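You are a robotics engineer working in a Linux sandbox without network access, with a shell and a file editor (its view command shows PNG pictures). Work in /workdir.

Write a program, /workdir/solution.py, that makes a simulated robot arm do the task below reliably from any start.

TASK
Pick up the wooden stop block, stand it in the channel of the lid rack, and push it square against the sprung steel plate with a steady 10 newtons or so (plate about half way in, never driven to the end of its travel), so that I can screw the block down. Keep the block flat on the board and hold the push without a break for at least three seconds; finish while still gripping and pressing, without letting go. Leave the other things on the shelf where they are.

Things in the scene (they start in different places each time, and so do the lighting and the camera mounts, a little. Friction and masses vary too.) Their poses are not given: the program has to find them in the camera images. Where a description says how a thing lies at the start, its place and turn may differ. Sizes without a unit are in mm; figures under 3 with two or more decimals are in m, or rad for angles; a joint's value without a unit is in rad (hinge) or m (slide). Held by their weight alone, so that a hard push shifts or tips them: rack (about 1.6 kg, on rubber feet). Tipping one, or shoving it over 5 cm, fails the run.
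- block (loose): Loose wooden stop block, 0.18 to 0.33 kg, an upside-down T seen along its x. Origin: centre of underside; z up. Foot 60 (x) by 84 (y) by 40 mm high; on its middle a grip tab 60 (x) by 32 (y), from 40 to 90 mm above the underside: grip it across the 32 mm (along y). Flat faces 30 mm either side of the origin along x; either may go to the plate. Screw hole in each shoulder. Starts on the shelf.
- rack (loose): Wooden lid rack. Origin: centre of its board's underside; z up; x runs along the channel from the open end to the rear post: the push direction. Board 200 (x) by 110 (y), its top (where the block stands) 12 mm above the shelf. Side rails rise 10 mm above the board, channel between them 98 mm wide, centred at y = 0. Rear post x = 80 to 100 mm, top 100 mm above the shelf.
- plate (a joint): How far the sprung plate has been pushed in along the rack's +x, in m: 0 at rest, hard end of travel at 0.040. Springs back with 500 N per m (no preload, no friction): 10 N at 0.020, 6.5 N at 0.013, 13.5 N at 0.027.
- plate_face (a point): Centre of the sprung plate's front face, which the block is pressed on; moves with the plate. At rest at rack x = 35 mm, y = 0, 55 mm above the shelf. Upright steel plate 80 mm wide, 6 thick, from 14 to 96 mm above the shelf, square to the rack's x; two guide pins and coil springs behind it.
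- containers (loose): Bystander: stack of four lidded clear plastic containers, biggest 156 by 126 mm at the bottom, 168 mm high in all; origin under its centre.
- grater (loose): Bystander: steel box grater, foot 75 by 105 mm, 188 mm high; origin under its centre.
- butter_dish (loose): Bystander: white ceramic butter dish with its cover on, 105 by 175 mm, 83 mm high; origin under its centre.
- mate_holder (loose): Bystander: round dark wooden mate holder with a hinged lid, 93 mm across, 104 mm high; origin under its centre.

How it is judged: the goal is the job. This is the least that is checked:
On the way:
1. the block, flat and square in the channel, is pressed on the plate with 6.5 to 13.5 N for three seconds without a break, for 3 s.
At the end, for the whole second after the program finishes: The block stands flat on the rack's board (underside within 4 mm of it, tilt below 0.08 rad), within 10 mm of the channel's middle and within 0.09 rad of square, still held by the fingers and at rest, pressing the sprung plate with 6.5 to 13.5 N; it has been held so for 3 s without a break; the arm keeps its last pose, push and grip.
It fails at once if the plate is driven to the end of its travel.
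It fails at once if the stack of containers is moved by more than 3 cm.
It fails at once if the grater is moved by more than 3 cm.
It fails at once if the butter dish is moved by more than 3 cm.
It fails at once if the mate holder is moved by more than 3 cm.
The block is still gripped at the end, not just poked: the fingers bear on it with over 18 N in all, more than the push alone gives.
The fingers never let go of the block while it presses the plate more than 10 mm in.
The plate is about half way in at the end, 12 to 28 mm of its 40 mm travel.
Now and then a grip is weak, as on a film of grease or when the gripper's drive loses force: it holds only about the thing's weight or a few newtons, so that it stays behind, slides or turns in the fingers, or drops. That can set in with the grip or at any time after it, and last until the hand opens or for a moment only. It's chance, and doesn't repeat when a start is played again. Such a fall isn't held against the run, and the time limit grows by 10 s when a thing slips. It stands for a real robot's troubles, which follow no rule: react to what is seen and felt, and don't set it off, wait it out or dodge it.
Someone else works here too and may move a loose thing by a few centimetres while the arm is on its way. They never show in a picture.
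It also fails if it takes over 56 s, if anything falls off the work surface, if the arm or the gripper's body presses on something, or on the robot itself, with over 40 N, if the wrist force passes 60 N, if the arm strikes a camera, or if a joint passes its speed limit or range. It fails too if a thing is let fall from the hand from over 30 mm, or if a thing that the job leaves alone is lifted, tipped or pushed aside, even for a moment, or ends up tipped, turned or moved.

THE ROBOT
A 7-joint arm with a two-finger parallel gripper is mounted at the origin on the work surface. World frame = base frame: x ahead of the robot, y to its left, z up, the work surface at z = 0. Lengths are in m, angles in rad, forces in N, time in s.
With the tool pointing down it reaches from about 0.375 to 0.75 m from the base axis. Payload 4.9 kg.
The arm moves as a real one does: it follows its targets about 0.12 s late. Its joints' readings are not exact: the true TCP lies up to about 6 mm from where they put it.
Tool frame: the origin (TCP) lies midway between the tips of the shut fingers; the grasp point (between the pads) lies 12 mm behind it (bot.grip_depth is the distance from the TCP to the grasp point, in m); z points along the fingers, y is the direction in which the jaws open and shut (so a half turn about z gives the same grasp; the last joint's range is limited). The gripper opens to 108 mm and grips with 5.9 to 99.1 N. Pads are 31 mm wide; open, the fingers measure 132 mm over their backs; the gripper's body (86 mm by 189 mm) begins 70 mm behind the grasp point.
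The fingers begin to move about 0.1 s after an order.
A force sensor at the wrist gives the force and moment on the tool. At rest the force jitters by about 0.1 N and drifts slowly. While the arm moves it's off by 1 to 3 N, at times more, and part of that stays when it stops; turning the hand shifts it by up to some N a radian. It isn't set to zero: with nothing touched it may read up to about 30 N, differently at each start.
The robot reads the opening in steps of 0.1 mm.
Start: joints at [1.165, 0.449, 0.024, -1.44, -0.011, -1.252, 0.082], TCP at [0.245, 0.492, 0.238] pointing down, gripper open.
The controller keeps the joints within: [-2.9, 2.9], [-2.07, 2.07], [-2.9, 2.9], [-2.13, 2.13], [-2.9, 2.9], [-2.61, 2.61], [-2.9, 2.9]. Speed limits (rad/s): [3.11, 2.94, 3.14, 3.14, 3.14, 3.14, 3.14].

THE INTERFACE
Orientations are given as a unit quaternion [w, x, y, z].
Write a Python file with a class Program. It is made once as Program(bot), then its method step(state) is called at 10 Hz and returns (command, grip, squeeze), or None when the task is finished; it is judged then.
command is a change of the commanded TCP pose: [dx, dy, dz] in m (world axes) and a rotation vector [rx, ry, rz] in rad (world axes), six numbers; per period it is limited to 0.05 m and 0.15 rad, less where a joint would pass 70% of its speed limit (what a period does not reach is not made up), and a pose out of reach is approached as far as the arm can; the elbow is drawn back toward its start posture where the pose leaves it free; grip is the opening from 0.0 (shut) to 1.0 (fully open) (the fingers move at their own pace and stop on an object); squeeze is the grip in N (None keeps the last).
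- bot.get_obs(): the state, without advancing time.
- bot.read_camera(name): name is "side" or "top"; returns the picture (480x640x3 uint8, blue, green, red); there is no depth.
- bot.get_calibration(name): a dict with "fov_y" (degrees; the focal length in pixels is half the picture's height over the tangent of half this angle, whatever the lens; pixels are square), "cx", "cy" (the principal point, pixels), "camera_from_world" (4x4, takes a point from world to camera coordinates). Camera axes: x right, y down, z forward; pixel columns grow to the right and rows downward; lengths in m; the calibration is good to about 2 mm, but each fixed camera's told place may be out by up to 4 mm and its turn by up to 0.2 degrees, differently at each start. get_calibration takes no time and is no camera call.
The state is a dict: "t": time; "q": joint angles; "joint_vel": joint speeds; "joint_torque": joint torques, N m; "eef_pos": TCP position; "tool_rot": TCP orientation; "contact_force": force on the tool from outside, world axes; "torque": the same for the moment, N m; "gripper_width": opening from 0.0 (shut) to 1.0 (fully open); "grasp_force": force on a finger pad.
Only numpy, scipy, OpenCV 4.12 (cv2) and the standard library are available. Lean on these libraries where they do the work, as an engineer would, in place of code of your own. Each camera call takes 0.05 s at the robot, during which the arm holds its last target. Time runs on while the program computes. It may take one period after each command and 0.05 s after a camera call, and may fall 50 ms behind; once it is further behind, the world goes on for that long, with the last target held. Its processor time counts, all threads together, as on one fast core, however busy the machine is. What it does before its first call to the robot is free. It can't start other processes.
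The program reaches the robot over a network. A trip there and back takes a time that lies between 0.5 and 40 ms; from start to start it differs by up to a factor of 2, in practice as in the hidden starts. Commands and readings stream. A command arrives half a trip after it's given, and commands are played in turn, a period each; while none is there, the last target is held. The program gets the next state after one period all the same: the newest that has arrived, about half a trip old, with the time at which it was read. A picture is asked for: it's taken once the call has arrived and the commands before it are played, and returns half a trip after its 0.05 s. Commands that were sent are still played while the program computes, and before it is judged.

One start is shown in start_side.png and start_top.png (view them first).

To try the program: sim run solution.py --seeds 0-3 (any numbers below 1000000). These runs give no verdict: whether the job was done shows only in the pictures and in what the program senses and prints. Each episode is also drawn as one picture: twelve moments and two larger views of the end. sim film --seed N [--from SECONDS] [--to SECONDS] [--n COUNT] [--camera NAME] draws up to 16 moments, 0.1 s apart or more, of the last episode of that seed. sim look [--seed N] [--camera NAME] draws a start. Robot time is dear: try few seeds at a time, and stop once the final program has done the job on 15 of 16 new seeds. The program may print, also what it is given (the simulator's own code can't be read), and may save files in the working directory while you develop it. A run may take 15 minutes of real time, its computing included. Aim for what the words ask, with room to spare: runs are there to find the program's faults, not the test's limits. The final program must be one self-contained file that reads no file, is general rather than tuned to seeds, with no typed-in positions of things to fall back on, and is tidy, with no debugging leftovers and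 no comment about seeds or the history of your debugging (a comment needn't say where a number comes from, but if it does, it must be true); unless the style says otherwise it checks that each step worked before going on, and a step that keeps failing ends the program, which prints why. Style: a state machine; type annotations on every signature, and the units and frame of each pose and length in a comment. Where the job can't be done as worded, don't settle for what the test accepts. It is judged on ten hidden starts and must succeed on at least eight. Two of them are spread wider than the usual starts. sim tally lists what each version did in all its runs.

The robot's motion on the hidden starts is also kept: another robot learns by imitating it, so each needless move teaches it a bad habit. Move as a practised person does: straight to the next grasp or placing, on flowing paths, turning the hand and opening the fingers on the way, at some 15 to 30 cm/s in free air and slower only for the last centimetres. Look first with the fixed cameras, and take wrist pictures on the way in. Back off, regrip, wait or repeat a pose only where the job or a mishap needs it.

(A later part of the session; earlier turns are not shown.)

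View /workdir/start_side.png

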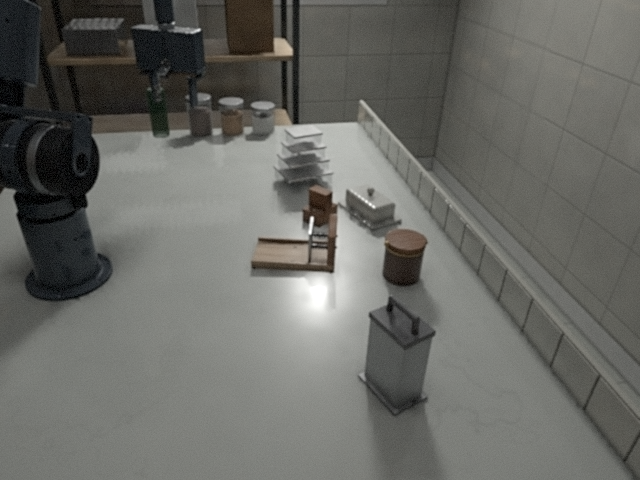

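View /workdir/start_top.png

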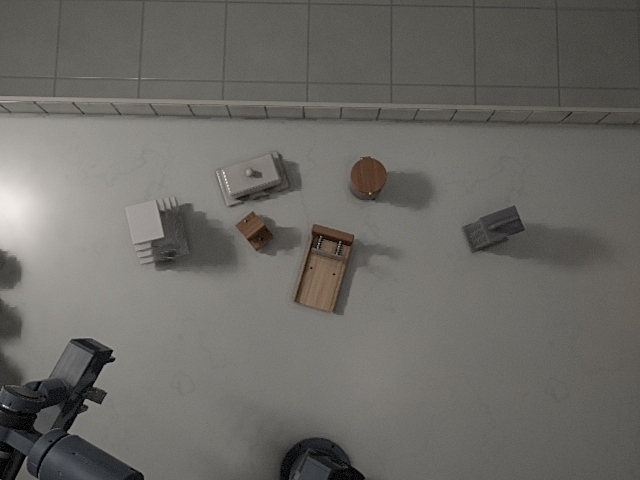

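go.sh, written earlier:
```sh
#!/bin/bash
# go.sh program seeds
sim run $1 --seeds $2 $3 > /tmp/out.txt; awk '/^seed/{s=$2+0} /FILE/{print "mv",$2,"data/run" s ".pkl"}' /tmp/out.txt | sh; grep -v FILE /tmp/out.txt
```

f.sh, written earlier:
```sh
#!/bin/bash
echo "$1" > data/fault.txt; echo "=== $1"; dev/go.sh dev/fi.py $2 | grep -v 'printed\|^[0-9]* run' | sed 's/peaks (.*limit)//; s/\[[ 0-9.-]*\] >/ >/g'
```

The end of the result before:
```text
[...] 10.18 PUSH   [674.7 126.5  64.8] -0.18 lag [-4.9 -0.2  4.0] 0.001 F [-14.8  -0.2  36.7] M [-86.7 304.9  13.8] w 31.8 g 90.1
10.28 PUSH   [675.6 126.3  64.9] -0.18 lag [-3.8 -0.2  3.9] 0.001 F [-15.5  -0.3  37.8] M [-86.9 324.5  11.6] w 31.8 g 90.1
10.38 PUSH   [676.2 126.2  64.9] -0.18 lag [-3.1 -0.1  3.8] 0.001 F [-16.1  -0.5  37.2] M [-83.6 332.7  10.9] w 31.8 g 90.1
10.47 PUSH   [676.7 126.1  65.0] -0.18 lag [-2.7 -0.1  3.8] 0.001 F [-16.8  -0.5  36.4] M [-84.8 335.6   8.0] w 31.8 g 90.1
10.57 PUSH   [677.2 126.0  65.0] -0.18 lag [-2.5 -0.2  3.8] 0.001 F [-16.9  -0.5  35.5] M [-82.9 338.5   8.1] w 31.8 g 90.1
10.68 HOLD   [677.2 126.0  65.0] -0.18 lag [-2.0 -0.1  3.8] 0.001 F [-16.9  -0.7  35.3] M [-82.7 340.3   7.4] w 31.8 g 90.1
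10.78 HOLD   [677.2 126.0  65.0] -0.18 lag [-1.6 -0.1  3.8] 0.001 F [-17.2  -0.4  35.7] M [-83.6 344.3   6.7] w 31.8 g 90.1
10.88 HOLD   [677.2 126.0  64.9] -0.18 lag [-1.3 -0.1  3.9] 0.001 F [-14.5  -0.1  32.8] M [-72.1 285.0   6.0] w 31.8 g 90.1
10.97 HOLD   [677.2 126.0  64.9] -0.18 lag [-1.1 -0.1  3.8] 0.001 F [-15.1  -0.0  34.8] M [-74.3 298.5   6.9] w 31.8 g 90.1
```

```bash
cd /workdir && cat -n solution.py | sed -n 1,420p
```

```bash
cd /workdir && cat -n solution.py | sed -n 420,900p
```

```bash
cd /workdir && cat dev/w.py dev/fi.py dev/f.sh dev/go.sh dev/lg.py; sim tally
```

```text
     1	"""Pick up the stop block, stand it in the rack's channel and hold it against the sprung plate with 10 N.
     2	
     3	The block and the rack are found by fitting box models to the outline of their wood in the two fixed
     4	cameras. Neither the cameras nor the arm are true enough for the channel, so the held block is measured
     5	against the rack in one picture before it is lowered. Lowering and pushing are guided by the wrist force.
     6	By its own weight the rack stands only about 6 N, so the block bears down on the board while it pushes;
     7	the friction that this adds is measured on the way to the plate and taken off the reading.
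     8	
     9	Lengths are in m, angles in rad, forces in N and times in s, in the world frame, unless a comment says otherwise.
    10	"""
    11	from __future__ import annotations
    12	
    13	import itertools
    14	from collections import Counter, deque
    15	from dataclasses import dataclass, replace
    16	from enum import Enum, auto
    17	from typing import Any, Callable, Generator, Optional, Sequence
    18	
    19	import cv2
    20	import numpy as np
    21	from scipy.interpolate import BSpline
    22	from scipy.ndimage import gaussian_filter1d
    23	from scipy.optimize import least_squares
    24	from scipy.spatial.transform import Rotation
    25	
    26	Array = np.ndarray
    27	UP = np.array([0.0, 0.0, 1.0])
    28	
    29	# The things
    30	TAB_WIDTH = 0.032       # m, block y
    31	TAB_TOP = 0.090         # m, block z
    32	BOARD_TOP = 0.012       # m, rack z
    33	RAIL_HEIGHT = 0.010     # m above the board
    34	CONTACT_X = 0.005       # m, rack x of the block's origin when it just meets the plate
    35	SPRING = 500.0          # N/m
    36	BLOCK_WEIGHT = 2.5      # N, roughly
    37	
    38	# The robot
    39	PERIOD = 0.1            # s
    40	PICTURE_TIME = 0.05     # s
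    41	FULL_OPENING = 0.108    # m
    42	INNER_REACH = 0.38      # m from the base axis
    43	SWING_RADIUS = 0.42     # m from the base axis; the middle of a long move stays outside it
    44	
    45	# The job
    46	GRIP_HEIGHT = 0.058     # m, block z of the fingertips
    47	OPENING = 0.080         # m between the pads on the way in
    48	REGRIP_OPENING = 0.056  # m
    49	CARRY_SQUEEZE = 25.0    # N; light, so that in a knock the block gives way in the fingers
    50	PUSH_SQUEEZE = 90.0     # N
    51	TRAVEL_HEIGHT = 0.200   # m, world z of the empty fingertips: above every bystander
    52	CARRY_HEIGHT = 0.115    # m, world z of the block's underside: above the post, the dish and the mate holder
    53	LANDING_X = -0.020      # m, rack x at which the block is set down
    54	PUSH_FORCE = 10.0       # N on the plate
    55	BEARING_FORCE = 37.0    # N on the board, to pin the rack
    56	EXTRA_BEARING = 5.0     # N more if the rack slides all the same
    57	BUMP_FORCE = 10.0       # N of unexpected force that stops a free move
    58	HOLD_TIME = 3.5         # s
    59	MAX_VISITS = 6          # of any one state
    60	
    61	
    62	def wrap(angle: float, period: float = 2 * np.pi) -> float:
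    63	    """The angle (rad) brought within half a period of zero."""
    64	    return (angle + period / 2) % period - period / 2
    65	
    66	
    67	def at_height(point: Array, height: float) -> Array:
    68	    """The point (m, world) moved to a height (m, world z)."""
    69	    return np.array([point[0], point[1], height])
    70	
    71	
    72	def ground_distance(a: Array, b: Array) -> float:
    73	    """Horizontal distance (m) between two points (m, world)."""
    74	    return float(np.linalg.norm((a - b)[:2]))
    75	
    76	
    77	# ---------------------------------------------------------------------------------------------- models
    78	
    79	@dataclass(frozen=True)
    80	class Pose:
    81	    """Pose in the world frame. The hand's has its origin at the TCP, x as the tool's and z up."""
    82	    pos: Array          # m
    83	    yaw: float          # rad, about the world's z
    84	    pitch: float = 0.0  # rad, then about its own y
    85	    roll: float = 0.0   # rad, then about its own x
    86	
    87	    @property
    88	    def rot(self) -> Array:
    89	        return Rotation.from_euler("ZYX", [self.yaw, self.pitch, self.roll]).as_matrix()
    90	
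    91	    def to_world(self, points: Any) -> Array:
    92	        """Points (m) from the own frame to the world frame."""
    93	        return np.asarray(points) @ self.rot.T + self.pos
    94	
    95	    def to_local(self, points: Any) -> Array:
    96	        """Points (m) from the world frame to the own frame."""
    97	        return (np.asarray(points) - self.pos) @ self.rot
    98	
    99	
   100	class Shape:
   101	    """A union of boxes, each given as (x0, x1, y0, y1, z0, z1) in mm in the thing's own frame."""
   102	
   103	    def __init__(self, wood: Sequence[tuple], other: Sequence[tuple] = (), spacing: float = 0.004) -> None:
   104	        boxes = np.array([*wood, *other], float).reshape(-1, 3, 2) / 1000
   105	        self.low, self.high = boxes[..., 0], boxes[..., 1]                          # m, own frame
   106	        self.corners = np.array([list(itertools.product(*box)) for box in boxes])   # m, own frame
   107	        self.is_wood = np.arange(len(boxes)) < len(wood)
   108	        points, steps = [], []
   109	        for corners in self.corners[self.is_wood]:
   110	            for a, b in itertools.combinations(corners, 2):
   111	                if np.count_nonzero(a != b) == 1:
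   112	                    count = round(np.linalg.norm(b - a) / spacing)
   113	                    points += [a + (b - a) * (k + 0.5) / count for k in range(count)]
   114	                    steps += [(b - a) / count] * count
   115	        self.edge_points, self.edge_steps = np.array(points), np.array(steps)       # m, own frame
   116	
   117	
   118	Body = tuple[Shape, Pose]
   119	BLOCK = Shape(wood=[(-30, 30, -42, 42, 0, 40), (-30, 30, -16, 16, 40, 90)])
   120	RACK = Shape(wood=[(-100, 100, -55, 55, 0, 12), (-100, 80, -55, -49, 12, 22), (-100, 80, 49, 55, 12, 22),
   121	                   (80, 100, -55, 55, 12, 100)],
   122	             other=[(35, 41, -40, 40, 14, 96), (41, 80, -34, -18, 47, 63), (41, 80, 18, 34, 47, 63)],
   123	             spacing=0.007)
   124	
   125	
   126	def hand_shape(opening: float) -> Shape:
   127	    """The fingers, at an opening (m), and the gripper's body, in the hand's frame."""
   128	    pad = opening * 500  # mm from the middle
   129	    return Shape(wood=[], other=[(-17, 17, pad, pad + 12, -2, 82), (-17, 17, -pad - 12, -pad, -2, 82),
   130	                                 (-36, 36, -95, 95, 84, 200)])
   131	
   132	
   133	# ---------------------------------------------------------------------------------------------- vision
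   134	
   135	class Camera:
   136	    """A fixed pinhole camera."""
   137	
   138	    def __init__(self, calibration: dict) -> None:
   139	        focal = 240 / np.tan(np.radians(calibration["fov_y"]) / 2)
   140	        inner = np.array([[focal, 0, calibration["cx"]], [0, focal, calibration["cy"]], [0, 0, 1]])
   141	        outer = np.asarray(calibration["camera_from_world"])
   142	        self.matrix = inner @ outer[:3, :3]
   143	        self.centre = -outer[:3, :3].T @ outer[:3, 3]  # m, world
   144	
   145	    def project(self, points: Array) -> Array:
   146	        """Pixels of points (m, world)."""
   147	        scaled = (points - self.centre) @ self.matrix.T
   148	        return scaled[..., :2] / scaled[..., 2:]
   149	
   150	    def rays(self, pixels: Array) -> Array:
   151	        """Unit directions (world) of the lines of sight through pixels."""
   152	        rays = np.insert(pixels, 2, 1.0, axis=-1) @ np.linalg.inv(self.matrix).T
   153	        return rays / np.linalg.norm(rays, axis=-1, keepdims=True)
   154	
   155	    def on_plane(self, pixels: Array, height: float) -> Array:
   156	        """The points (m, world) seen at pixels, if they lie at a height (m, world z)."""
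   157	        rays = self.rays(np.asarray(pixels, float))
   158	        return self.centre + rays * (height - self.centre[2]) / rays[..., 2:]
   159	
   160	    def first_hit(self, pixels: Array, body: Body) -> tuple[Array, Array]:
   161	        """Distance (m, inf for a miss) at which each pixel's ray meets the body, and whether on wood."""
   162	        shape, pose = body
   163	        origin, rays = pose.to_local(self.centre), (self.rays(pixels) @ pose.rot)[:, None] + 1e-12
   164	        a, b = (shape.low - origin) / rays, (shape.high - origin) / rays
   165	        enter, leave = np.minimum(a, b).max(axis=2), np.maximum(a, b).min(axis=2)
   166	        distance = np.where(enter < leave, enter, np.inf)
   167	        return distance.min(axis=1), shape.is_wood[distance.argmin(axis=1)] & (enter < leave).any(axis=1)
   168	
   169	
   170	class View:
   171	    """One picture, reduced to how much redder than the grey work surface each pixel is."""
   172	
   173	    def __init__(self, camera: Camera, picture: Array) -> None:
   174	        self.camera = camera
   175	        surface = np.median(picture[200:400:4, 150:450:4].reshape(-1, 3), axis=0).astype(np.float32)
   176	        self.redness = picture[..., 2] * (128 / surface[2]) - picture[..., 0] * (128 / surface[0])
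   177	        self.wood = self.redness > np.clip(0.4 * cv2.dilate(self.redness, np.ones((7, 7))), 6, 13)
   178	
   179	    def draw(self, bodies: Sequence[Body], other_value: int = 1) -> Array:
   180	        """Picture of the bodies: 1 on their wood, other_value on their other parts, else 0."""
   181	        mask = np.zeros(self.wood.shape, np.uint8)
   182	        for shape, pose in bodies:
   183	            for box, is_wood in zip(self.camera.project(pose.to_world(shape.corners)), shape.is_wood):
   184	                cv2.fillConvexPoly(mask, cv2.convexHull(np.int32(box * 16)), 1 if is_wood else other_value, shift=4)
   185	        return mask
   186	
   187	
   188	@dataclass(frozen=True)
   189	class Outline:
   190	    """Points of a body's outline, matched to edges in one picture."""
   191	    points: Array    # m, body frame
   192	    normals: Array   # outward, in the picture
   193	    places: Array    # pixels at which the edge was found
   194	    lengths: Array   # pixels of outline that each point stands for
   195	    expected: float  # pixels of outline that should have been in sight
   196	
   197	
   198	@dataclass(frozen=True)
   199	class Fit:
   200	    """Result of fitting a shape to pictures."""
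   201	    pose: Pose
   202	    matched: float  # pixels of outline that lie on an edge of the wood
   203	    share: float    # the same, as a share of the outline that should be in sight
   204	
   205	    def is_good(self, matched: float = 50, share: float = 0.6) -> bool:
   206	        return self.matched >= matched and self.share >= share
   207	
   208	    @property
   209	    def merit(self) -> float:
   210	        return self.matched * self.share
   211	
   212	
   213	def search(view: View, shape: Shape, near: Pose, radius: float, yaws: Sequence[float],
   214	           others: Sequence[Body]) -> tuple[float, Pose]:
   215	    """Best match (score up to 1) of the shape's silhouette within a radius (m) of a pose, over yaws (rad)."""
   216	    camera = view.camera
   217	    anchor = camera.project(near.pos)
   218	    reach = int(np.abs(camera.project(near.pos + [radius, 0, 0]) - anchor).max()) + 1  # pixels
   219	    evidence = np.where(view.draw(others) > 0, 0, np.where(view.wood, 1, -1)).astype(np.float32)
   220	    evidence = cv2.copyMakeBorder(evidence, reach, reach + 8, reach, reach + 8, cv2.BORDER_CONSTANT)
   221	    best = (-np.inf, near)
   222	    for yaw in yaws:
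   223	        pose = replace(near, yaw=float(yaw))
   224	        drawn = view.draw([(shape, pose)], other_value=2)
   225	        covered = cv2.dilate(np.uint8(drawn > 0), np.ones((9, 9)))
   226	        x, y, w, h = cv2.boundingRect(covered)
   227	        if w == 0:
   228	            continue
   229	        template = 2 * np.float32(drawn[y:y + h, x:x + w] == 1) - covered[y:y + h, x:x + w]
   230	        window = evidence[y:y + h + 2 * reach, x:x + w + 2 * reach]
   231	        _, peak, _, at = cv2.minMaxLoc(cv2.matchTemplate(window, template, cv2.TM_CCORR))
   232	        score = float(peak / np.abs(template).sum())
   233	        if score > best[0]:
   234	            best = (score, replace(pose, pos=camera.on_plane(anchor + at - reach, near.pos[2])))
   235	    return best
   236	
   237	
   238	def survey(view: View, shape: Shape, yaws: Sequence[float], others: Sequence[Body]) -> list[Pose]:
   239	    """Matches of the shape, standing on the shelf, on each patch of wood in the arm's reach; best first."""
   240	    wood = cv2.morphologyEx(np.uint8(view.wood & (view.draw(others) == 0)), cv2.MORPH_OPEN, np.ones((5, 5)))
   241	    _, _, stats, centres = cv2.connectedComponentsWithStats(wood)
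   242	    length, width, _ = (shape.high - shape.low)[0]  # m
   243	    matches = []
   244	    for (_, _, columns, rows, area), centre in zip(stats[1:], centres[1:]):
   245	        place = at_height(view.camera.on_plane(centre, 0.03), 0.0)
   246	        pixel = ground_distance(view.camera.on_plane(centre + [1, 0], 0.03), place)  # m
   247	        if 0.25 < np.hypot(*place[:2]) < 0.9 and place[0] > 0.1 and area * pixel ** 2 > 0.3 * length * width:
   248	            radius = np.clip((max(columns, rows) * pixel - length) / 2, 0, 0.1) + 0.3 * length
   249	            matches.append(search(view, shape, Pose(place, 0.0), radius, yaws, others))
   250	    return [pose for _, pose in sorted(matches, key=lambda match: -match[0])]
   251	
   252	
   253	def find_outline(view: View, body: Body, others: Sequence[Body], reach: int) -> Outline:
   254	    """Match the body's outline to the wood's edges within reach (pixels), where no other body hides or backs it."""
   255	    shape, pose = body
   256	    camera = view.camera
   257	    pixels = camera.project(pose.to_world(shape.edge_points))
   258	    along = camera.project(pose.to_world(shape.edge_points + shape.edge_steps)) - pixels
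   259	    lengths = np.linalg.norm(along, axis=1)
   260	    normals = along[:, ::-1] * [1, -1] / lengths[:, None]
   261	    normals[np.isfinite(camera.first_hit(pixels + 0.1 * normals, body)[0])] *= -1
   262	    index = np.flatnonzero(np.isinf(camera.first_hit(pixels + 0.1 * normals, body)[0]))
   263	    inner, outer = pixels[index] - 2 * normals[index], pixels[index] + 2.5 * normals[index]
   264	    depth, clear = camera.first_hit(inner, body)
   265	    clear &= np.isinf(camera.first_hit(outer, body)[0])
   266	    for other in others:
   267	        distance, on_wood = camera.first_hit(outer, other)
   268	        clear &= ~on_wood & (distance > depth) & (camera.first_hit(inner, other)[0] > depth - 0.002)
   269	    index = index[clear]
   270	    pixels, normals = pixels[index], normals[index]
   271	    if not len(index):
   272	        return Outline(shape.edge_points[index], normals, pixels, lengths[index], 0.0)
   273	
   274	    steps, rim = np.arange(-reach - 3, reach + 3.01, 0.25), 12  # pixels; samples in 3 pixels
   275	    probes = np.float32(pixels[:, None] + steps[:, None] * normals[:, None])
   276	    redness = cv2.remap(view.redness, probes, None, cv2.INTER_LINEAR)
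   277	    fall = -4 * gaussian_filter1d(redness, 6, axis=1, order=1, mode="nearest")  # per pixel
   278	    rows, peak = np.arange(len(index)), rim + fall[:, rim:-rim].argmax(axis=1)
   279	    before, at, after = (fall[rows, peak + k] for k in (-1, 0, 1))
   280	    found = (at > 1) & (at >= before) & (at >= after) & (redness[rows, peak + rim] < 0.55 * redness[rows, peak - rim])
   281	    offsets = steps[peak] + 0.125 * (after - before) / np.maximum(2 * at - before - after, 1e-6)
   282	    places = pixels + offsets[:, None] * normals
   283	    return Outline(shape.edge_points[index[found]], normals[found], places[found], lengths[index[found]],
   284	                   float(lengths[index].sum()))
   285	
   286	
   287	def refine(views: Sequence[View], shape: Shape, start: Pose, others: Sequence[Body], free: str = "x y yaw") -> Fit:
   288	    """Fit the outline to the pictures, varying those of x, y, z (along the start's heading), yaw, pitch, roll named."""
   289	    columns = ["x y z yaw pitch roll".split().index(name) for name in free.split()]
   290	    heading = Pose(start.pos, start.yaw)
   291	
   292	    def varied(change: Array) -> Pose:
   293	        full = np.zeros(6)  # mm, and rad / 50
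   294	        full[columns] = change[1:]
   295	        return Pose(heading.to_world(full[:3] / 1000), *(full[3:] / 50 + [start.yaw, start.pitch, start.roll]))
   296	
   297	    def gaps(change: Array) -> Array:
   298	        pose = varied(change)
   299	        return np.concatenate([((view.camera.project(pose.to_world(line.points)) - line.places) * line.normals).sum(1)
   300	                               for view, line in zip(views, outlines)]) - shrink - change[0]
   301	
   302	    def misfit(change: Array) -> Array:
   303	        return np.concatenate([gaps(change) * np.sqrt(lengths / 2), 3 * change[:1], 0.02 * change[1:]])
   304	
   305	    shrink = 0.7  # pixels by which blur draws the wood's edges in; the first unknown corrects it
   306	    change = np.zeros(1 + len(columns))
   307	    for reach, scale in ((5, 1.5), (3, 0.8), (2, 0.6)):
   308	        outlines = [find_outline(view, (shape, varied(change)), others, reach) for view in views]
   309	        lengths = np.concatenate([line.lengths for line in outlines])
   310	        change = least_squares(misfit, change, loss="cauchy", f_scale=scale, x_scale=5.0, ftol=1e-4, max_nfev=15).x
   311	    matched = float(lengths[np.abs(gaps(change)) < 1].sum())
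   312	    return Fit(varied(change), matched, matched / max(sum(line.expected for line in outlines), 1))
   313	
   314	
   315	def track(view: View, shape: Shape, last: Pose, others: Sequence[Body], radius: float, turn: float) -> Fit:
   316	    """Find a thing again that may have moved by up to a radius (m) and a turn (rad) since its last pose."""
   317	    fit = refine([view], shape, last, others)
   318	    if fit.share < 0.9:
   319	        yaws = last.yaw + np.linspace(-turn, turn, 2 * int(turn / 0.12) + 1)
   320	        moved = refine([view], shape, search(view, shape, last, radius, yaws, others)[1], others)
   321	        if moved.merit > fit.merit:
   322	            return moved
   323	    return fit
   324	
   325	
   326	# ---------------------------------------------------------------------------------------------- motion
   327	
   328	class Path:
   329	    """A smooth path of the TCP along waypoints (m, world), with its turn and its speeds."""
   330	    CRUISE = 0.28       # m/s
   331	    ACCELERATION = 0.8  # m/s^2
   332	    TURN_RATE = 1.2     # rad/s
   333	    CLOSING = 2.0       # 1/s: speed allowed per distance left
   334	
   335	    def __init__(self, start: Pose, velocity: Array, waypoints: Sequence[Array], yaw: float, end_speed: float,
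   336	                 straight_start: float = 0.0, straight_end: float = 0.0) -> None:
   337	        """The hand turns to yaw (rad), but not in the first straight_start and last straight_end metres."""
   338	        points = [start.pos]
   339	        for point in waypoints:
   340	            if np.linalg.norm(point - points[-1]) > 1e-4:
   341	                points.append(point)
   342	        if len(points) == 1:
   343	            points.append(start.pos + 1e-4 * UP)
   344	        degree = min(2, len(points) - 1)
   345	        knots = np.concatenate([np.zeros(degree), np.linspace(0, 1, len(points) - degree + 1), np.ones(degree)])
   346	        self.points = BSpline(knots, np.array(points), degree)(np.linspace(0, 1, 300))
   347	        self.along = np.append(0, np.linalg.norm(np.diff(self.points, axis=0), axis=1).cumsum())  # m
   348	        length = self.along[-1]
   349	        first, last = min(straight_start, 0.3 * length), max(length - straight_end, 0.5 * length)
   350	        rate = np.sqrt(np.sin(np.pi * np.clip((self.along - first) / (last - first), 0, 1)).clip(1e-12))
   351	        turned = np.append(0, (rate[1:] * np.diff(self.along)).cumsum())
   352	        self.yaws = start.yaw + (yaw - start.yaw) * turned / turned[-1]
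   353	
   354	        heading = np.gradient(self.points, self.along, axis=0)
   355	        curvature = np.linalg.norm(np.gradient(heading, self.along, axis=0), axis=1)
   356	        limits = np.min([np.minimum(self.CRUISE, end_speed + self.CLOSING * (length - self.along)),
   357	                         np.sqrt(self.ACCELERATION / (curvature + 1e-6)).clip(0.02),
   358	                         self.TURN_RATE / (np.abs(np.gradient(self.yaws, self.along)) + 1e-6)], axis=0)
   359	        braking = 2 * self.ACCELERATION * self.along
   360	        self.limits = np.sqrt(np.minimum.accumulate((limits ** 2 + braking)[::-1])[::-1] - braking)  # m/s
   361	        self.done, self.speed = 0.0, max(float(velocity @ heading[0]), 0.0)  # m, m/s
   362	
   363	    @property
   364	    def left(self) -> float:
   365	        """Length (m) still to go."""
   366	        return self.along[-1] - self.done
   367	
   368	    def advance(self) -> Pose:
   369	        """The hand's pose one period on."""
   370	        tick = PERIOD / 10
   371	        for _ in range(10):
   372	            self.speed = min(self.speed + self.ACCELERATION * tick, np.interp(self.done, self.along, self.limits))
   373	            self.done += self.speed * tick
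   374	        if self.left < 0.3 * self.speed * PERIOD:
   375	            self.done = self.along[-1]
   376	        return Pose(np.array([np.interp(self.done, self.along, axis) for axis in self.points.T]),
   377	                    float(np.interp(self.done, self.along, self.yaws)))
   378	
   379	
   380	class Arm:
   381	    """The arm's readings and the pose, opening and squeeze wanted of it."""
   382	
   383	    def __init__(self, state: dict) -> None:
   384	        self.state = state
   385	        self.forces: deque[Array] = deque([state["contact_force"]], maxlen=6)  # N, world
   386	        self.target = self.sent = self.pose_in(state, 0.0)
   387	        self.velocity = np.zeros(3)  # m/s, world, of the target
   388	        self.opening = FULL_OPENING  # m
   389	        self.squeeze = CARRY_SQUEEZE  # N
   390	
   391	    @staticmethod
   392	    def pose_in(state: dict, near_yaw: float) -> Pose:
   393	        """The hand's pose in a state, with its yaw within half a turn of near_yaw (rad)."""
   394	        x_axis = Rotation.from_quat(state["tool_rot"], scalar_first=True).apply([1.0, 0.0, 0.0])
   395	        return Pose(np.array(state["eef_pos"]), near_yaw + wrap(np.arctan2(x_axis[1], x_axis[0]) - near_yaw))
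   396	
   397	    @property
   398	    def pose(self) -> Pose:
   399	        return self.pose_in(self.state, self.target.yaw)
   400	
   401	    @property
   402	    def force(self) -> Array:
   403	        """Wrist force (N, world), not zeroed."""
   404	        return self.forces[-1]
   405	
   406	    @property
   407	    def usual_force(self) -> Array:
   408	        """Wrist force (N, world) over the last half second, not zeroed."""
   409	        return np.median(self.forces, axis=0)
   410	
   411	    @property
   412	    def width(self) -> float:
   413	        """Distance (m) between the pads."""
   414	        return self.state["gripper_width"] * FULL_OPENING
   415	
   416	    @property
   417	    def has_tab(self) -> bool:
   418	        return abs(self.width - TAB_WIDTH) < 0.0025
   419	
   420	    @property
```

```text
   420	    @property
   421	    def grips_firmly(self) -> bool:
   422	        return self.has_tab and self.state["grasp_force"] > 0.6 * CARRY_SQUEEZE
   423	
   424	    def read(self, state: dict) -> None:
   425	        self.state = state
   426	        self.forces.append(np.array(state["contact_force"]))
   427	
   428	    def shift(self, change: Array) -> None:
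   429	        """Move the target by a change (m, world)."""
   430	        self.target = replace(self.target, pos=self.target.pos + change)
   431	
   432	    def catch_up(self) -> None:
   433	        """With the hand at rest sideways, order again any part of a move that the arm could not reach."""
   434	        if ground_distance(self.pose.pos, self.sent.pos) > 0.003:
   435	            self.sent = replace(self.sent, pos=at_height(self.pose.pos, self.sent.pos[2]))
   436	
   437	    def path(self, waypoints: Sequence[Array], yaw: float, end_speed: float, **straight: float) -> Path:
   438	        """A path that carries on from the present target and its velocity."""
   439	        return Path(self.target, self.velocity, waypoints, yaw, end_speed, **straight)
   440	
   441	    def command(self) -> tuple[Array, float, float]:
   442	        """This period's order to the robot."""
   443	        move, turn = self.target.pos - self.sent.pos, np.clip(self.target.yaw - self.sent.yaw, -0.14, 0.14)
   444	        move = move * min(1.0, 0.045 / (np.linalg.norm(move) + 1e-9))
   445	        self.velocity = move / PERIOD
   446	        self.sent = Pose(self.sent.pos + move, self.sent.yaw + turn)
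   447	        return np.append(move, turn * UP), self.opening / FULL_OPENING, self.squeeze
   448	
   449	
   450	def detour(start: Array, end: Array) -> list[Array]:
   451	    """A waypoint (m, world) that takes a move around the arm's base, if the straight line is too close to it."""
   452	    line = np.linspace(start, end, 21)
   453	    radii = np.hypot(line[:, 0], line[:, 1])
   454	    nearest = radii.argmin()
   455	    if nearest in (0, len(line) - 1) or radii[nearest] > SWING_RADIUS:
   456	        return []
   457	    scale = (SWING_RADIUS + 0.02) / radii[nearest]
   458	    return [line[nearest] * [scale, scale, 1]]
   459	
   460	
   461	# ---------------------------------------------------------------------------------------------- the job
   462	
   463	class State(Enum):
   464	    LOOK = auto()
   465	    REACH = auto()
   466	    GRASP = auto()
   467	    CARRY = auto()
   468	    LOWER = auto()
   469	    PUSH = auto()
   470	    HOLD = auto()
   471	    DONE = auto()
   472	    # These only follow a mishap.
   473	    EASE_OFF = auto()
   474	    REGRIP = auto()
   475	    FIND = auto()
   476	    STAND_CLEAR = auto()
   477	    FAILED = auto()
   478	
   479	
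   480	Steps = Generator[None, None, State]  # a state's work: yields once a period and returns the next state
   481	
   482	
   483	class Program:
   484	    """The state machine. Poses of things are as the cameras see them; poses of the hand, as the joints tell them."""
   485	
   486	    def __init__(self, bot: Any) -> None:
   487	        cv2.setNumThreads(1)
   488	        self.bot = bot
   489	        self.arm = Arm(bot.get_obs())
   490	        self.cameras = {name: Camera(bot.get_calibration(name)) for name in ("top", "side")}
   491	        self.rack: Optional[Pose] = None
   492	        self.block: Optional[Pose] = None   # where it was last known to be
   493	        self.offset = -GRIP_HEIGHT * UP     # m, world: from the TCP to the origin of the gripped block
   494	        self.sag = 0.0                      # m by which the block is seen to have slid down since it was gripped
   495	        self.askew = False                  # whether it may sit crooked, and so needs a new grip on the board
   496	        self.free_force = np.zeros(3)       # N, world: the wrist's reading with the block hanging free
   497	        self.friction = 0.22                # of the block on the board, until it is measured
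   498	        self.bearing = BEARING_FORCE        # N
   499	        self.seat_height = 0.0              # m, world z of the TCP with the block on the board
   500	        self.visits: Counter[State] = Counter()
   501	        self.state = State.LOOK
   502	        self.steps = self.look()
   503	
   504	    def step(self, state: dict) -> Optional[tuple[Array, float, float]]:
   505	        self.arm.read(state)
   506	        while self.state not in (State.DONE, State.FAILED):
   507	            try:
   508	                next(self.steps)
   509	                return self.arm.command()
   510	            except StopIteration as finished:
   511	                self.enter(finished.value)
   512	        return None
   513	
   514	    def enter(self, state: State) -> None:
   515	        self.visits[state] += 1
   516	        if self.visits[state] > MAX_VISITS:
   517	            state = self.report(f"giving up, as {state.name} was tried {MAX_VISITS} times", State.FAILED)
   518	        self.state = state
   519	        work = {State.LOOK: self.look, State.REACH: self.reach, State.GRASP: self.grasp, State.CARRY: self.carry,
   520	                State.LOWER: self.lower, State.PUSH: self.push, State.HOLD: self.hold,
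   521	                State.EASE_OFF: self.ease_off, State.REGRIP: self.regrip, State.FIND: self.find,
   522	                State.STAND_CLEAR: self.stand_clear}
   523	        if state in work:
   524	            self.steps = work[state]()
   525	
   526	    def say(self, message: str) -> None:
   527	        print(f"{self.arm.state['t']:.1f} s, {self.state.name}: {message}")
   528	
   529	    def report(self, message: str, then: State) -> State:
   530	        self.say(message)
   531	        return then
   532	
   533	    # ------------------------------------------------------------------------------------------ seeing
   534	
   535	    def picture(self, name: str) -> tuple[View, Pose]:
   536	        """A picture, and the hand's pose at the moment it was taken."""
   537	        before = self.bot.get_obs()
   538	        image = self.bot.read_camera(name)
   539	        after = self.bot.get_obs()
   540	        a, b = (Arm.pose_in(state, self.arm.target.yaw) for state in (before, after))
   541	        share = 0.9 * max(1 - PICTURE_TIME / max(after["t"] - before["t"], 1e-6), 0.0)  # most of the trip comes first
   542	        return View(self.cameras[name], image), Pose(a.pos + share * (b.pos - a.pos), a.yaw + share * (b.yaw - a.yaw))
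   543	
   544	    def hand_body(self, hand: Pose) -> Body:
   545	        """The hand where the cameras would see it."""
   546	        return hand_shape(self.arm.width), replace(hand, pos=hand.pos + at_height(self.offset, 0.0))
   547	
   548	    def held_block(self, hand: Pose) -> Pose:
   549	        return Pose(hand.pos + self.offset, hand.yaw)
   550	
   551	    def on_shelf(self) -> bool:
   552	        return abs(self.block.pos[2]) < 0.001 and self.block.rot[2, 2] > 0.999
   553	
   554	    def in_channel(self) -> bool:
   555	        x, y, z = self.rack.to_local(self.block.pos)
   556	        return abs(x) < 0.1 and abs(y) < 0.02 and abs(z - BOARD_TOP) < 0.001 and self.block.rot[2, 2] > 0.999
   557	
   558	    def track_rack(self, view: View, others: Sequence[Body]) -> None:
   559	        fit = track(view, RACK, self.rack, others, radius=0.07, turn=0.4)
   560	        if fit.is_good(matched=80, share=0.5):
   561	            self.rack = fit.pose
   562	
   563	    def align_cameras(self, top: View, side: View) -> None:
   564	        """Shift both cameras until they agree on where the things are, at a place nearer to the top one's."""
   565	        pairs = [(self.rack, refine([side], RACK, self.rack, [(BLOCK, self.block)])),
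   566	                 (self.block, refine([side], BLOCK, self.block, [(RACK, self.rack)]))]
   567	        gaps = [fit.pose.pos - pose.pos for pose, fit in pairs if fit.is_good()]
   568	        if gaps:
   569	            gap = np.mean(gaps, axis=0)  # m, world
   570	            shift = 0.4 * gap
   571	            top.camera.centre += shift
   572	            side.camera.centre += shift - gap
   573	            self.rack, self.block = (replace(pose, pos=pose.pos + shift) for pose in (self.rack, self.block))
   574	
   575	    def find_in_channel(self, view: View, others: Sequence[Body]) -> Optional[Pose]:
   576	        """The block's pose, if it is seen standing on the board between the rails."""
   577	        starts = [Pose(self.rack.to_world([x, 0, BOARD_TOP]), self.rack.yaw) for x in np.arange(0.0, -0.1, -0.015)]
   578	        rough = max((refine([view], BLOCK, start, others, free="x") for start in starts), key=lambda fit: fit.merit)
   579	        fit = refine([view], BLOCK, rough.pose, others)
   580	        x, y, _ = self.rack.to_local(fit.pose.pos)
   581	        fits_in = x < CONTACT_X + 0.008 and abs(y) < 0.010 and abs(fit.pose.yaw - self.rack.yaw) < 0.3
   582	        return fit.pose if fits_in and fit.is_good(matched=30, share=0.75) else None
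   583	
   584	    def find_leaning(self, views: Sequence[View], others: Sequence[Body]) -> Optional[Pose]:
   585	        """The block's pose, if it is seen about upright with part of it on the rack."""
   586	        yaws = np.radians(range(0, 180, 30))
   587	        near = Pose(self.rack.to_world([-0.03, 0, BOARD_TOP]), 0.0)
   588	        starts = [search(view, BLOCK, near, 0.13, [yaw], others)[1] for view in views for yaw in yaws]
   589	        fits = [refine(views, BLOCK, start, others, free="x y z yaw pitch roll") for start in starts]
   590	        fit = max(fits, key=lambda fit: fit.merit)
   591	        upright = fit.pose.rot[2, 2] > np.cos(0.5) and -0.005 < fit.pose.pos[2] < 0.035
   592	        return fit.pose if upright and fit.is_good(matched=60, share=0.65) else None
   593	
   594	    def measure_held_block(self, grasp_yaw: float) -> None:
   595	        """Update the rack's pose and the block's place in the hand, which has turned since grasp_yaw (rad)."""
   596	        view, hand = self.picture("side")
   597	        held, body = self.held_block(hand), self.hand_body(hand)
   598	        self.track_rack(view, [body, (BLOCK, held)])
   599	        others = [body, (RACK, self.rack)]
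   600	        fit = refine([view], BLOCK, held, others, free="x y pitch")
   601	        if fit.share < 0.85:
   602	            start = search(view, BLOCK, held, 0.04, [held.yaw], others)[1]
   603	            fit = max([fit] + [refine([view], BLOCK, replace(start, pitch=pitch), others, free="x y pitch")
   604	                               for pitch in (-0.2, 0.0, 0.2)], key=lambda other: other.merit)
   605	        if not fit.is_good(matched=35, share=0.5):
   606	            self.askew = True
   607	            self.say("the held block is not to be made out; lowering it by feel")
   608	            return
   609	
   610	        # A block that has slid down looks the same as one nearer to the camera. The change is taken as a slide
   611	        # when it is more than the arm's error and the turning of an off-centre grip can account for.
   612	        change = fit.pose.to_world([0, 0, 0.035]) - held.to_world([0, 0, 0.035])  # m, world, of the block's middle
   613	        swing = (held.rot[:, 0] - Pose(held.pos, grasp_yaw).rot[:, 0])[:2]
   614	        spread = 0.002 ** 2 * np.eye(2) + 0.004 ** 2 * np.outer(swing, swing)  # m^2
   615	        sight = held.pos - view.camera.centre
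   616	        sight /= sight[2]
   617	        slide = float(change[:2] @ sight[:2] / (sight[:2] @ sight[:2]))  # m
   618	        unlikely = slide > 0.002 and change[:2] @ np.linalg.solve(spread, change[:2]) > 2.8 ** 2
   619	        self.askew |= abs(fit.pose.pitch) > 0.08
   620	        self.sag = 0.0
   621	        if unlikely or self.askew:
   622	            change -= slide * sight
   623	            self.sag = slide + 0.03 * abs(fit.pose.pitch)
   624	            self.say(f"the block has slid {slide * 1000:.0f} mm and turned {fit.pose.pitch:.2f} rad in the fingers")
   625	        self.offset += at_height(change, 0.0)
   626	
   627	    # ------------------------------------------------------------------------------------------ moving
   628	
   629	    def grasp_point(self) -> Array:
   630	        """Where the TCP (m, world) must be to grip the block."""
   631	        return self.block.to_world([0, 0, GRIP_HEIGHT]) - at_height(self.offset, 0.0)
   632	
   633	    def grasp_yaw(self) -> float:
   634	        """The hand's yaw (rad) for the grip that needs least turning, there and on to the rack."""
   635	        bearing = np.arctan2(self.block.pos[1], self.block.pos[0])
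   636	        nearest = bearing + wrap(self.block.yaw - bearing, np.pi)
   637	        yaws = [yaw for yaw in nearest + np.pi * np.array([-1, 0, 1]) if abs(yaw - bearing) < 2.3]
   638	        return min(yaws, key=lambda yaw: abs(yaw - self.arm.target.yaw) + 1.5 * abs(yaw - self.rack.yaw))
   639	
   640	    def over_landing(self, height: float) -> Array:
   641	        """The TCP (m, world) that puts the block's underside at a height (m, world z) over its landing place."""
   642	        for x in np.linspace(LANDING_X, -0.004, 5):
   643	            point = self.rack.to_world([x, 0, height]) - self.offset
   644	            if np.hypot(*point[:2]) > INNER_REACH:
   645	                break
   646	        return point
   647	
   648	    def follow(self, path: Path, stop_short: float = 0.0,
   649	               holding: bool = False) -> Generator[None, None, Optional[str]]:
   650	        """Follow a path until stop_short (m) is left of it; on trouble, stop and return what it was."""
   651	        arm = self.arm
   652	        while path.left > stop_short:
   653	            arm.target = path.advance()
   654	            yield
   655	            jolt = arm.force - arm.usual_force
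   656	            if np.linalg.norm(jolt) > BUMP_FORCE:
   657	                arm.target = replace(arm.target, pos=arm.pose.pos + 0.006 * jolt / np.linalg.norm(jolt))
   658	                yield from self.wait(3)
   659	                return "bumped into something"
   660	            if holding and not arm.has_tab:
   661	                arm.shift(max(arm.pose.pos[2] + 0.01 - arm.target.pos[2], 0.0) * UP)
   662	                return "the block slipped out of the fingers"
   663	        return None
   664	
   665	    def wait(self, periods: int) -> Generator[None, None, None]:
   666	        for _ in range(periods):
   667	            yield
   668	
   669	    def open_fingers(self, opening: float) -> Generator[None, None, None]:
   670	        """Open to a width (m) between the pads."""
   671	        self.arm.opening, self.arm.squeeze = opening, CARRY_SQUEEZE
   672	        for _ in range(10):
   673	            yield
   674	            if self.arm.width > opening - 0.008:
   675	                break
   676	
   677	    def touch_down(self) -> Generator[None, None, tuple[float, float]]:
   678	        """Lower the block slowly until it is felt to land, is lost, or is well past the board.
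   679	
   680	        Returns how far (m) above the board it should be by then, and the side (+1 or -1, rack y) that touched."""
   681	        arm = self.arm
   682	        readings: deque[tuple[Array, Array]] = deque(maxlen=8)  # force (N) and moment (N m), world
   683	        while True:
   684	            readings.append((arm.force, arm.state["torque"]))
   685	            self.free_force, free_moment = np.median(list(readings)[:-1] or readings, axis=0)
   686	            gap = float(self.held_block(arm.pose).pos[2] - BOARD_TOP)
   687	            if self.contact()[2] > 2.5 or not arm.has_tab or gap < (-0.012 if self.askew else -0.003):
   688	                return gap, float(np.sign((arm.state["torque"] - free_moment) @ self.rack.rot[:, 0]))
   689	            if len(readings) == 3:
   690	                arm.catch_up()
   691	            to_go = self.held_block(arm.target).pos[2] - BOARD_TOP  # m
   692	            arm.shift(-np.clip(0.5 * to_go, 0.0008, 0.0014) * UP)
   693	            yield
   694	
   695	    def sidestep(self, side: float) -> Generator[None, None, bool]:
   696	        """Lift the block a little and move it 7 mm to a side (+1 or -1, rack y).
   697	
   698	        If a rail stops it, it is already between the rails: it is then centred, and True is returned."""
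   699	        arm = self.arm
   700	        direction, start = side * self.rack.rot[:, 1], arm.pose.pos + 0.002 * UP
   701	        arm.target = replace(arm.target, pos=start)
   702	        yield from self.wait(3)
   703	        blocked = False
   704	        for step in range(8):
   705	            if step < 6:
   706	                arm.shift(0.007 / 6 * direction)
   707	            yield
   708	            if -side * self.contact()[1] > 2.5:
   709	                blocked = True
   710	                arm.target = replace(arm.target, pos=at_height(arm.pose.pos, start[2]) - 0.006 * direction)
   711	                yield from self.wait(3)
   712	                break
   713	        self.offset -= arm.target.pos - start
   714	        return blocked
   715	
   716	    def contact(self) -> Array:
   717	        """The rack's force (N, rack frame) on the block."""
   718	        return (self.arm.force - self.free_force) @ self.rack.rot
   719	
   720	    def plate_force(self) -> float:
   721	        """Force (N) on the plate while the block is being slid forward."""
   722	        along, _, bearing = self.contact()
   723	        return float(-along - self.friction * max(bearing, 0.0))
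   724	
   725	    def depth(self) -> float:
   726	        """How far (m) the plate is in, judged by where the hand is; negative before the block meets it."""
   727	        return float(self.rack.to_local(self.arm.pose.pos + self.offset)[0]) - CONTACT_X
   728	
   729	    def grip_gives_way(self) -> bool:
   730	        """Whether the fingers have lost force or sunk down the tab while bearing on the board."""
   731	        return not self.arm.grips_firmly or self.arm.pose.pos[2] < self.seat_height - 0.002
   732	
   733	    def slide(self, advance: float, bearing: float) -> None:
   734	        """Move along the channel (m), bearing on the board with a force (N) and yielding to the rails."""
   735	        _, sideways, upward = self.contact()
   736	        give = np.clip(6e-5 * (sideways - np.clip(sideways, -1.0, 1.0)), -5e-4, 5e-4)
   737	        rise = np.clip(2.5e-5 * (upward - bearing), -9e-4, 9e-4)
   738	        self.arm.shift(self.rack.rot @ [advance, give, rise])
   739	
   740	    # ------------------------------------------------------------------------------------------ states
   741	
   742	    def look(self) -> Steps:
   743	        """Find the rack and the block with both cameras."""
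   744	        (top, _), (side, hand) = self.picture("top"), self.picture("side")
   745	        first_look = self.block is None
   746	        racks = [refine([top], RACK, pose, []) for pose in survey(top, RACK, np.radians(range(0, 360, 10)), [])[:2]]
   747	        rack = max(racks, key=lambda fit: fit.merit, default=None)
   748	        if rack is not None and rack.is_good(matched=100, share=0.5):
   749	            self.rack = replace(rack.pose, yaw=wrap(rack.pose.yaw))
   750	        elif self.rack is None:
   751	            yield
   752	            return self.report("the rack is not to be seen", State.LOOK)
   753	        others = [(RACK, self.rack), self.hand_body(hand)]
   754	        blocks = [refine([top] if first_look else [top, side], BLOCK, pose, others)
   755	                  for pose in survey(top, BLOCK, np.radians(range(0, 180, 15)), others)[:3]]
   756	        best = max(blocks, key=lambda fit: fit.share * fit.is_good(), default=None)
   757	        block = best.pose if best is not None and best.is_good(share=0.7) else None
   758	        block = block or self.find_in_channel(side, others) or self.find_leaning([top, side], others)
   759	        if block is None:
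   760	            yield
   761	            return self.report("the block is not to be seen standing upright", State.LOOK)
   762	        self.block = block
   763	        if first_look:
   764	            self.align_cameras(top, side)
   765	        return State.REACH
   766	
   767	    def reach(self) -> Steps:
   768	        """Swing over to the block, look whether it is still there, and come down around its tab."""
   769	        arm = self.arm
   770	        arm.opening, arm.squeeze = OPENING, CARRY_SQUEEZE
   771	        start, goal, yaw = arm.target.pos, self.grasp_point(), self.grasp_yaw()
   772	        clear = self.block.pos[2] + TAB_TOP + 0.015  # m, world z above which the fingers may move sideways
   773	        ahead, aside, _ = arm.target.to_local(goal)
   774	        if start[2] < clear + 0.03 and abs(ahead) < 0.02 and abs(aside) < 0.012 and abs(yaw - arm.target.yaw) < 0.3:
   775	            path = arm.path([at_height(goal, (start[2] + goal[2]) / 2), goal], yaw, 0.04)
   776	        else:
   777	            height = TRAVEL_HEIGHT if ground_distance(start, goal) > 0.12 else max(clear + 0.045, start[2] - 0.02)
   778	            first, over = at_height(start, max(start[2], height)), at_height(goal, height)
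   779	            path = arm.path([first, *detour(first, over), over, at_height(goal, clear), goal], yaw, 0.04,
   780	                            straight_start=max(clear - start[2], 0.0), straight_end=0.08)
   781	            trouble = yield from self.follow(path, stop_short=0.09)
   782	            if trouble:
   783	                return self.report(trouble, State.STAND_CLEAR)
   784	            if self.on_shelf():
   785	                view, hand = self.picture("side")
   786	                self.track_rack(view, [self.hand_body(hand), (BLOCK, self.block)])
   787	                fit = track(view, BLOCK, self.block, [self.hand_body(hand), (RACK, self.rack)], radius=0.07, turn=0.6)
   788	                if fit.is_good(matched=40):
   789	                    self.block = fit.pose
   790	            goal, yaw = self.grasp_point(), yaw + wrap(self.block.yaw - yaw, np.pi)
   791	            corner = at_height(goal, max(arm.target.pos[2] - 0.02, clear + 0.005))
   792	            path = arm.path([corner, at_height(goal, clear - 0.01), goal], yaw, 0.04, straight_end=clear - goal[2])
   793	        trouble = yield from self.follow(path, stop_short=0.012)
   794	        if not trouble:
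   795	            arm.opening = 0.0
   796	            trouble = yield from self.follow(path)
   797	        return self.report(trouble, State.STAND_CLEAR) if trouble else State.GRASP
   798	
   799	    def grasp(self) -> Steps:
   800	        """Close on the tab, and see where the block then sits in the hand."""
   801	        arm = self.arm
   802	        arm.opening = 0.0
   803	        for _ in range(10):
   804	            if arm.state["grasp_force"] < 0.1:
   805	                self.free_force = arm.usual_force - BLOCK_WEIGHT * UP
   806	            yield
   807	            if arm.grips_firmly or arm.width < TAB_WIDTH - 0.005:
   808	                break
   809	        if not arm.grips_firmly:
   810	            return self.report(f"no firm grip on the tab ({arm.width * 1000:.0f} mm, "
   811	                               f"{arm.state['grasp_force']:.0f} N)",
   812	                               State.REGRIP if arm.has_tab and self.in_channel() else State.FIND)
   813	        arm.catch_up()
   814	        hand = arm.pose
   815	        self.offset[2] = self.block.pos[2] - hand.pos[2]
   816	        self.sag, self.askew = 0.0, not (self.on_shelf() or self.in_channel())
   817	        if self.in_channel():
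   818	            square = abs(hand.yaw - self.rack.yaw) < 0.04
   819	            return State.PUSH if square else State.CARRY
   820	        if self.on_shelf():
   821	            view, hand = self.picture("side")
   822	            held = self.held_block(hand)
   823	            fit = track(view, BLOCK, held, [self.hand_body(hand), (RACK, self.rack)], radius=0.03, turn=0.0)
   824	            if fit.is_good(matched=35):
   825	                self.block = fit.pose
   826	                if abs(held.to_local(fit.pose.pos)[0]) > 0.012:
   827	                    return self.report("the tab is gripped too near its end", State.FIND)
   828	                self.offset = fit.pose.pos - hand.pos
   829	        return State.CARRY
   830	
   831	    def carry(self) -> Steps:
   832	        """Take the block in an arch to just above the rails, measuring it against the rack on the way."""
   833	        arm = self.arm
   834	        grasp_yaw = arm.target.yaw
   835	        rails = BOARD_TOP + RAIL_HEIGHT + 0.003  # m, world z of the underside where the slow part begins
   836	        over = self.over_landing(CARRY_HEIGHT)
   837	        first = at_height(arm.target.pos, over[2])
   838	        lead = (over - first) * min(0.12 / (ground_distance(first, over) + 1e-6), 0.5)
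   839	        middle = [first + lead, *detour(first + lead, over - lead), over - lead]
   840	        path = arm.path([first, *middle, over, self.over_landing(0.08), self.over_landing(rails)], self.rack.yaw,
   841	                        0.02, straight_start=0.03, straight_end=0.12)
   842	        trouble = yield from self.follow(path, stop_short=0.095, holding=True)
   843	        if not trouble:
   844	            self.measure_held_block(grasp_yaw)
   845	            corner = at_height(self.over_landing(0.0), arm.target.pos[2] - 0.005)
   846	            end = rails + max(self.sag, 0.0) + (0.008 if self.askew else 0.0)
   847	            path = arm.path([corner, self.over_landing(0.075), self.over_landing(end)], self.rack.yaw, 0.02,
   848	                            straight_end=0.06)
   849	            trouble = yield from self.follow(path, holding=True)
   850	        if trouble:
   851	            self.block = self.held_block(arm.pose)
   852	            return self.report(trouble, State.CARRY if arm.has_tab else State.FIND)
   853	        return State.LOWER
   854	
   855	    def lower(self) -> Steps:
   856	        """Feel the block down past the rails onto the board."""
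   857	        arm = self.arm
   858	        gap, side = yield from self.touch_down()
   859	        for _ in range(2):
   860	            if gap < self.sag + RAIL_HEIGHT - (0.005 if self.sag or self.askew else 0.002):
   861	                break
   862	            self.say("the block may stand on a rail; moving it over")
   863	            between_rails = yield from self.sidestep(-side)
   864	            earlier, (gap, _) = gap, (yield from self.touch_down())
   865	            if between_rails or gap < earlier - RAIL_HEIGHT / 2:
   866	                break
   867	        held = self.held_block(arm.pose)
   868	        self.block = replace(held, pos=at_height(held.pos, BOARD_TOP))
   869	        if not arm.has_tab:
   870	            return self.report("the block slipped out of the fingers", State.FIND)
   871	        if abs(gap) > 0.0018 or self.askew:
   872	            arm.target = replace(arm.target, pos=at_height(arm.target.pos, arm.pose.pos[2]))
   873	            return self.report(f"the block has moved in the fingers (landed {gap * 1000:.0f} mm early)", State.REGRIP)
   874	        return State.PUSH
   875	
   876	    def push(self) -> Steps:
   877	        """Bear down on the board and slide the block along it until the plate pushes back with the force wanted."""
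   878	        arm = self.arm
   879	        arm.squeeze = PUSH_SQUEEZE
   880	        self.seat_height = arm.pose.pos[2]
   881	        start = self.depth()
   882	        free_slide = np.zeros(3)  # N, rack frame: sum of the forces while sliding toward the plate
   883	        lags: list[float] = []    # m by which the plate, judged by its force, lags behind the hand
   884	        advances = [0.0, 0.0]     # m
   885	        while len(advances) < 80:
   886	            depth = self.depth()
   887	            if start + 0.003 < depth < -0.006 and self.contact()[2] > 10:
   888	                free_slide += self.contact()
   889	                self.friction = -free_slide[0] / free_slide[2]
   890	            force = self.plate_force()
   891	            lag = depth - force / SPRING
   892	            if self.grip_gives_way() or lag > 0.010:
   893	                return self.report("the block gives way in the fingers", State.EASE_OFF)
   894	            if force > 5 and lag < -0.012:
   895	                return self.report("the block is jammed", State.EASE_OFF)
   896	            if force > 2:
   897	                if len(lags) > 2 and lag > np.median(lags) + 0.003:
   898	                    if self.bearing > BEARING_FORCE:
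   899	                        self.say("the rack stands no more")
   900	                        break
```

```text
import sys,pickle,uuid,os;sys.path.insert(0,'/workdir')
import numpy as np, solution
class Bot:
    def __init__(s,b,p): s.b,s.p=b,p
    def __getattr__(s,n): return getattr(s.b,n)
    def read_camera(s,c):
        a=s.b.get_obs();im=s.b.read_camera(c);b=s.b.get_obs();P=s.p.P
        pl=lambda p:None if p is None else (p.pos,p.yaw)
        s.p.log('pic',c,im,a,b,P.state.name,dict(rack=pl(P.rack),block=pl(P.block),offset=P.offset.copy(),centre=P.cameras[c].centre.copy()));return im
class Program:
    def __init__(s,bot):
        fn='/workdir/data/r%s.pkl'%uuid.uuid4().hex;print('FILE',fn);s.f=open(fn,'wb')
        s.P=solution.Program(Bot(bot,s));s.log('cal',{c:bot.get_calibration(c) for c in('top','side')});s.last=None;s.n=0;s.tr=[]
    def log(s,*a): pickle.dump(a,s.f);s.f.flush()
    def tamper(s,o,r): return r
    def step(s,o):
        P=s.P;r=P.step(o)
        if P.state!=s.last:
            s.n=0;s.last=P.state
            if P.rack is not None: s.tr.append('%.1f %s'%(o['t'],P.state.name)+(str((P.offset*1e3).round(0)) if P.state.name in('CARRY','LOWER') else ''))
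        if r is None and P.rack is not None:
            print('  ',' > '.join(s.tr));S=solution;v,h=P.picture('side');old=P.rack;b=P.held_block(h);hb=P.hand_body(h);P.track_rack(v,[hb,(S.BLOCK,b)])
            f=S.refine([v],S.BLOCK,b,[hb,(S.RACK,P.rack)],'x')
            print('  END rack moved',(old.to_local(P.rack.pos)*1e3).round(1)[:2],'depth %.1f seen %.1f (%.0f %.2f) mu %.3f'%(P.depth()*1e3,P.rack.to_local(f.pose.pos)[0]*1e3-5,f.matched,f.share,P.friction),P.contact().round(1))
        s.n+=1
        s.log('step',P.state.name,o,P.arm.target.pos,P.arm.target.yaw,P.arm.opening)
        return s.tamper(o,r)
# fault injection: the fault is read from data/fault.txt as a python dict keyed by launch order-free hash of the start
import sys;sys.path.insert(0,'/workdir');sys.path.insert(0,'/workdir/dev')
import numpy as np, solution, w
F=eval(open('/workdir/data/fault.txt').read())
class Program(w.Program):
    left=None
    def tamper(s,o,r):
        if r is None: return r
        P=s.P;kind=F['kind']
        if kind=='bias':
            return r
        hit=P.state.name==F['state'] and s.n>=F.get('n',0) and eval(F.get('when','True'),dict(P=P,np=np,o=o,b=P.rack.to_local(o['eef_pos']+P.offset)))
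        if s.left is None and hit: s.left=F['len'];print('   FAULT at %.1f'%o['t'],(P.rack.to_local(o['eef_pos']+P.offset)*1e3).round())
        if s.left and P.arm.opening==0:
            s.left-=1
            if kind=='open': return r[0],F.get('w',.034)/.108,r[2]
            if kind=='weak': return r[0],r[1],5.9
        elif s.left: s.left=0
        return r
if F['kind']=='bias':
    m=solution.Program.measure_held_block
    def mm(self,y):
        m(self,y)
        if self.visits[solution.State.CARRY]==1: self.offset+=self.rack.rot[:,1]*F['dy']
    solution.Program.measure_held_block=mm
#!/bin/bash
echo "$1" > data/fault.txt; echo "=== $1"; dev/go.sh dev/fi.py $2 | grep -v 'printed\|^[0-9]* run' | sed 's/peaks (.*limit)//; s/\[[ 0-9.-]*\] >/ >/g'
#!/bin/bash
# go.sh program seeds
sim run $1 --seeds $2 $3 > /tmp/out.txt; awk '/^seed/{s=$2+0} /FILE/{print "mv",$2,"data/run" s ".pkl"}' /tmp/out.txt | sh; grep -v FILE /tmp/out.txt
import pickle,sys,numpy as np
np.set_printoptions(precision=1,suppress=True,linewidth=200,floatmode='fixed')
def load(i):
    f=open(f'/workdir/data/run{i}.pkl','rb');L=[]
    while True:
        try:L.append(pickle.load(f))
        except EOFError:return L
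def show(i,t0=0,t1=99):
    f0=None;t=0
    for e in load(i):
        if e[0]=='step':
            _,ph,o,p,y,w=e[:6];t=o['t']
            if f0 is None:f0=o['contact_force'];m0=o['torque']
            c,s=np.cos(y),np.sin(y);R=np.array([[c,s,0],[-s,c,0],[0,0,1]]);q=o['tool_rot']
            if t0<=t<=t1: print('%.2f %-6s'%(t,ph),p*1e3,'%.2f'%y,'lag',R@(o['eef_pos']-p)*1e3,'%.3f'%((2*np.arctan2(q[2],q[1])-y+np.pi)%(2*np.pi)-np.pi),'F',R@(o['contact_force']-f0),'M',R@(o['torque']-m0)*100,'w %.1f g %.1f'%(o['gripper_width']*108,o['grasp_force']))
        elif e[0]=='pic' and t0<=t<=t1: print('   pic',e[1],'%.3f %.3f'%(e[3]['t'],e[4]['t']))
if __name__=='__main__': show(sys.argv[1],*map(float,sys.argv[2:]))
version 1, dev/cap.py: 2 runs, on seeds 0-1; peak wrist force 0 N, highest fall 0 mm, largest shift of a thing to be left alone 0 mm
version 2, dev/cap.py: 46 runs, on seeds 2-47; peak wrist force 0 N, highest fall 0 mm, largest shift of a thing to be left alone 0 mm
version 3, dev/ex.py: 3 runs, on seeds 0-2; peak wrist force 42 N, highest fall 0 mm, largest shift of a thing to be left alone 0 mm
version 4, dev/w.py: 4 runs, on seeds 0-2,35; peak wrist force 19 N, highest fall 0 mm, largest shift of a thing to be left alone 0 mm
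version 5, dev/fr.py: 4 runs, on seeds 1-4; peak wrist force 32 N, highest fall 0 mm, largest shift of a thing to be left alone 0 mm
version 6, dev/tm.py: 5 runs, on seeds 2,4-6,9; peak wrist force 4 N, highest fall 0 mm, largest shift of a thing to be left alone 0 mm
version 7, dev/w.py: 4 runs, on seeds 0-3; peak wrist force 50 N, highest fall 0 mm, largest shift of a thing to be left alone 0 mm
version 8, dev/pr.py: 24 runs, on seeds 0-22; peak wrist force 31 N, highest fall 0 mm, largest shift of a thing to be left alone 0 mm
version 9, dev/fi.py: 8 runs, on seeds 23-30; peak wrist force 65 N, highest fall 71 mm, largest shift of a thing to be left alone 0 mm
The program as it stands hasn't run.
```

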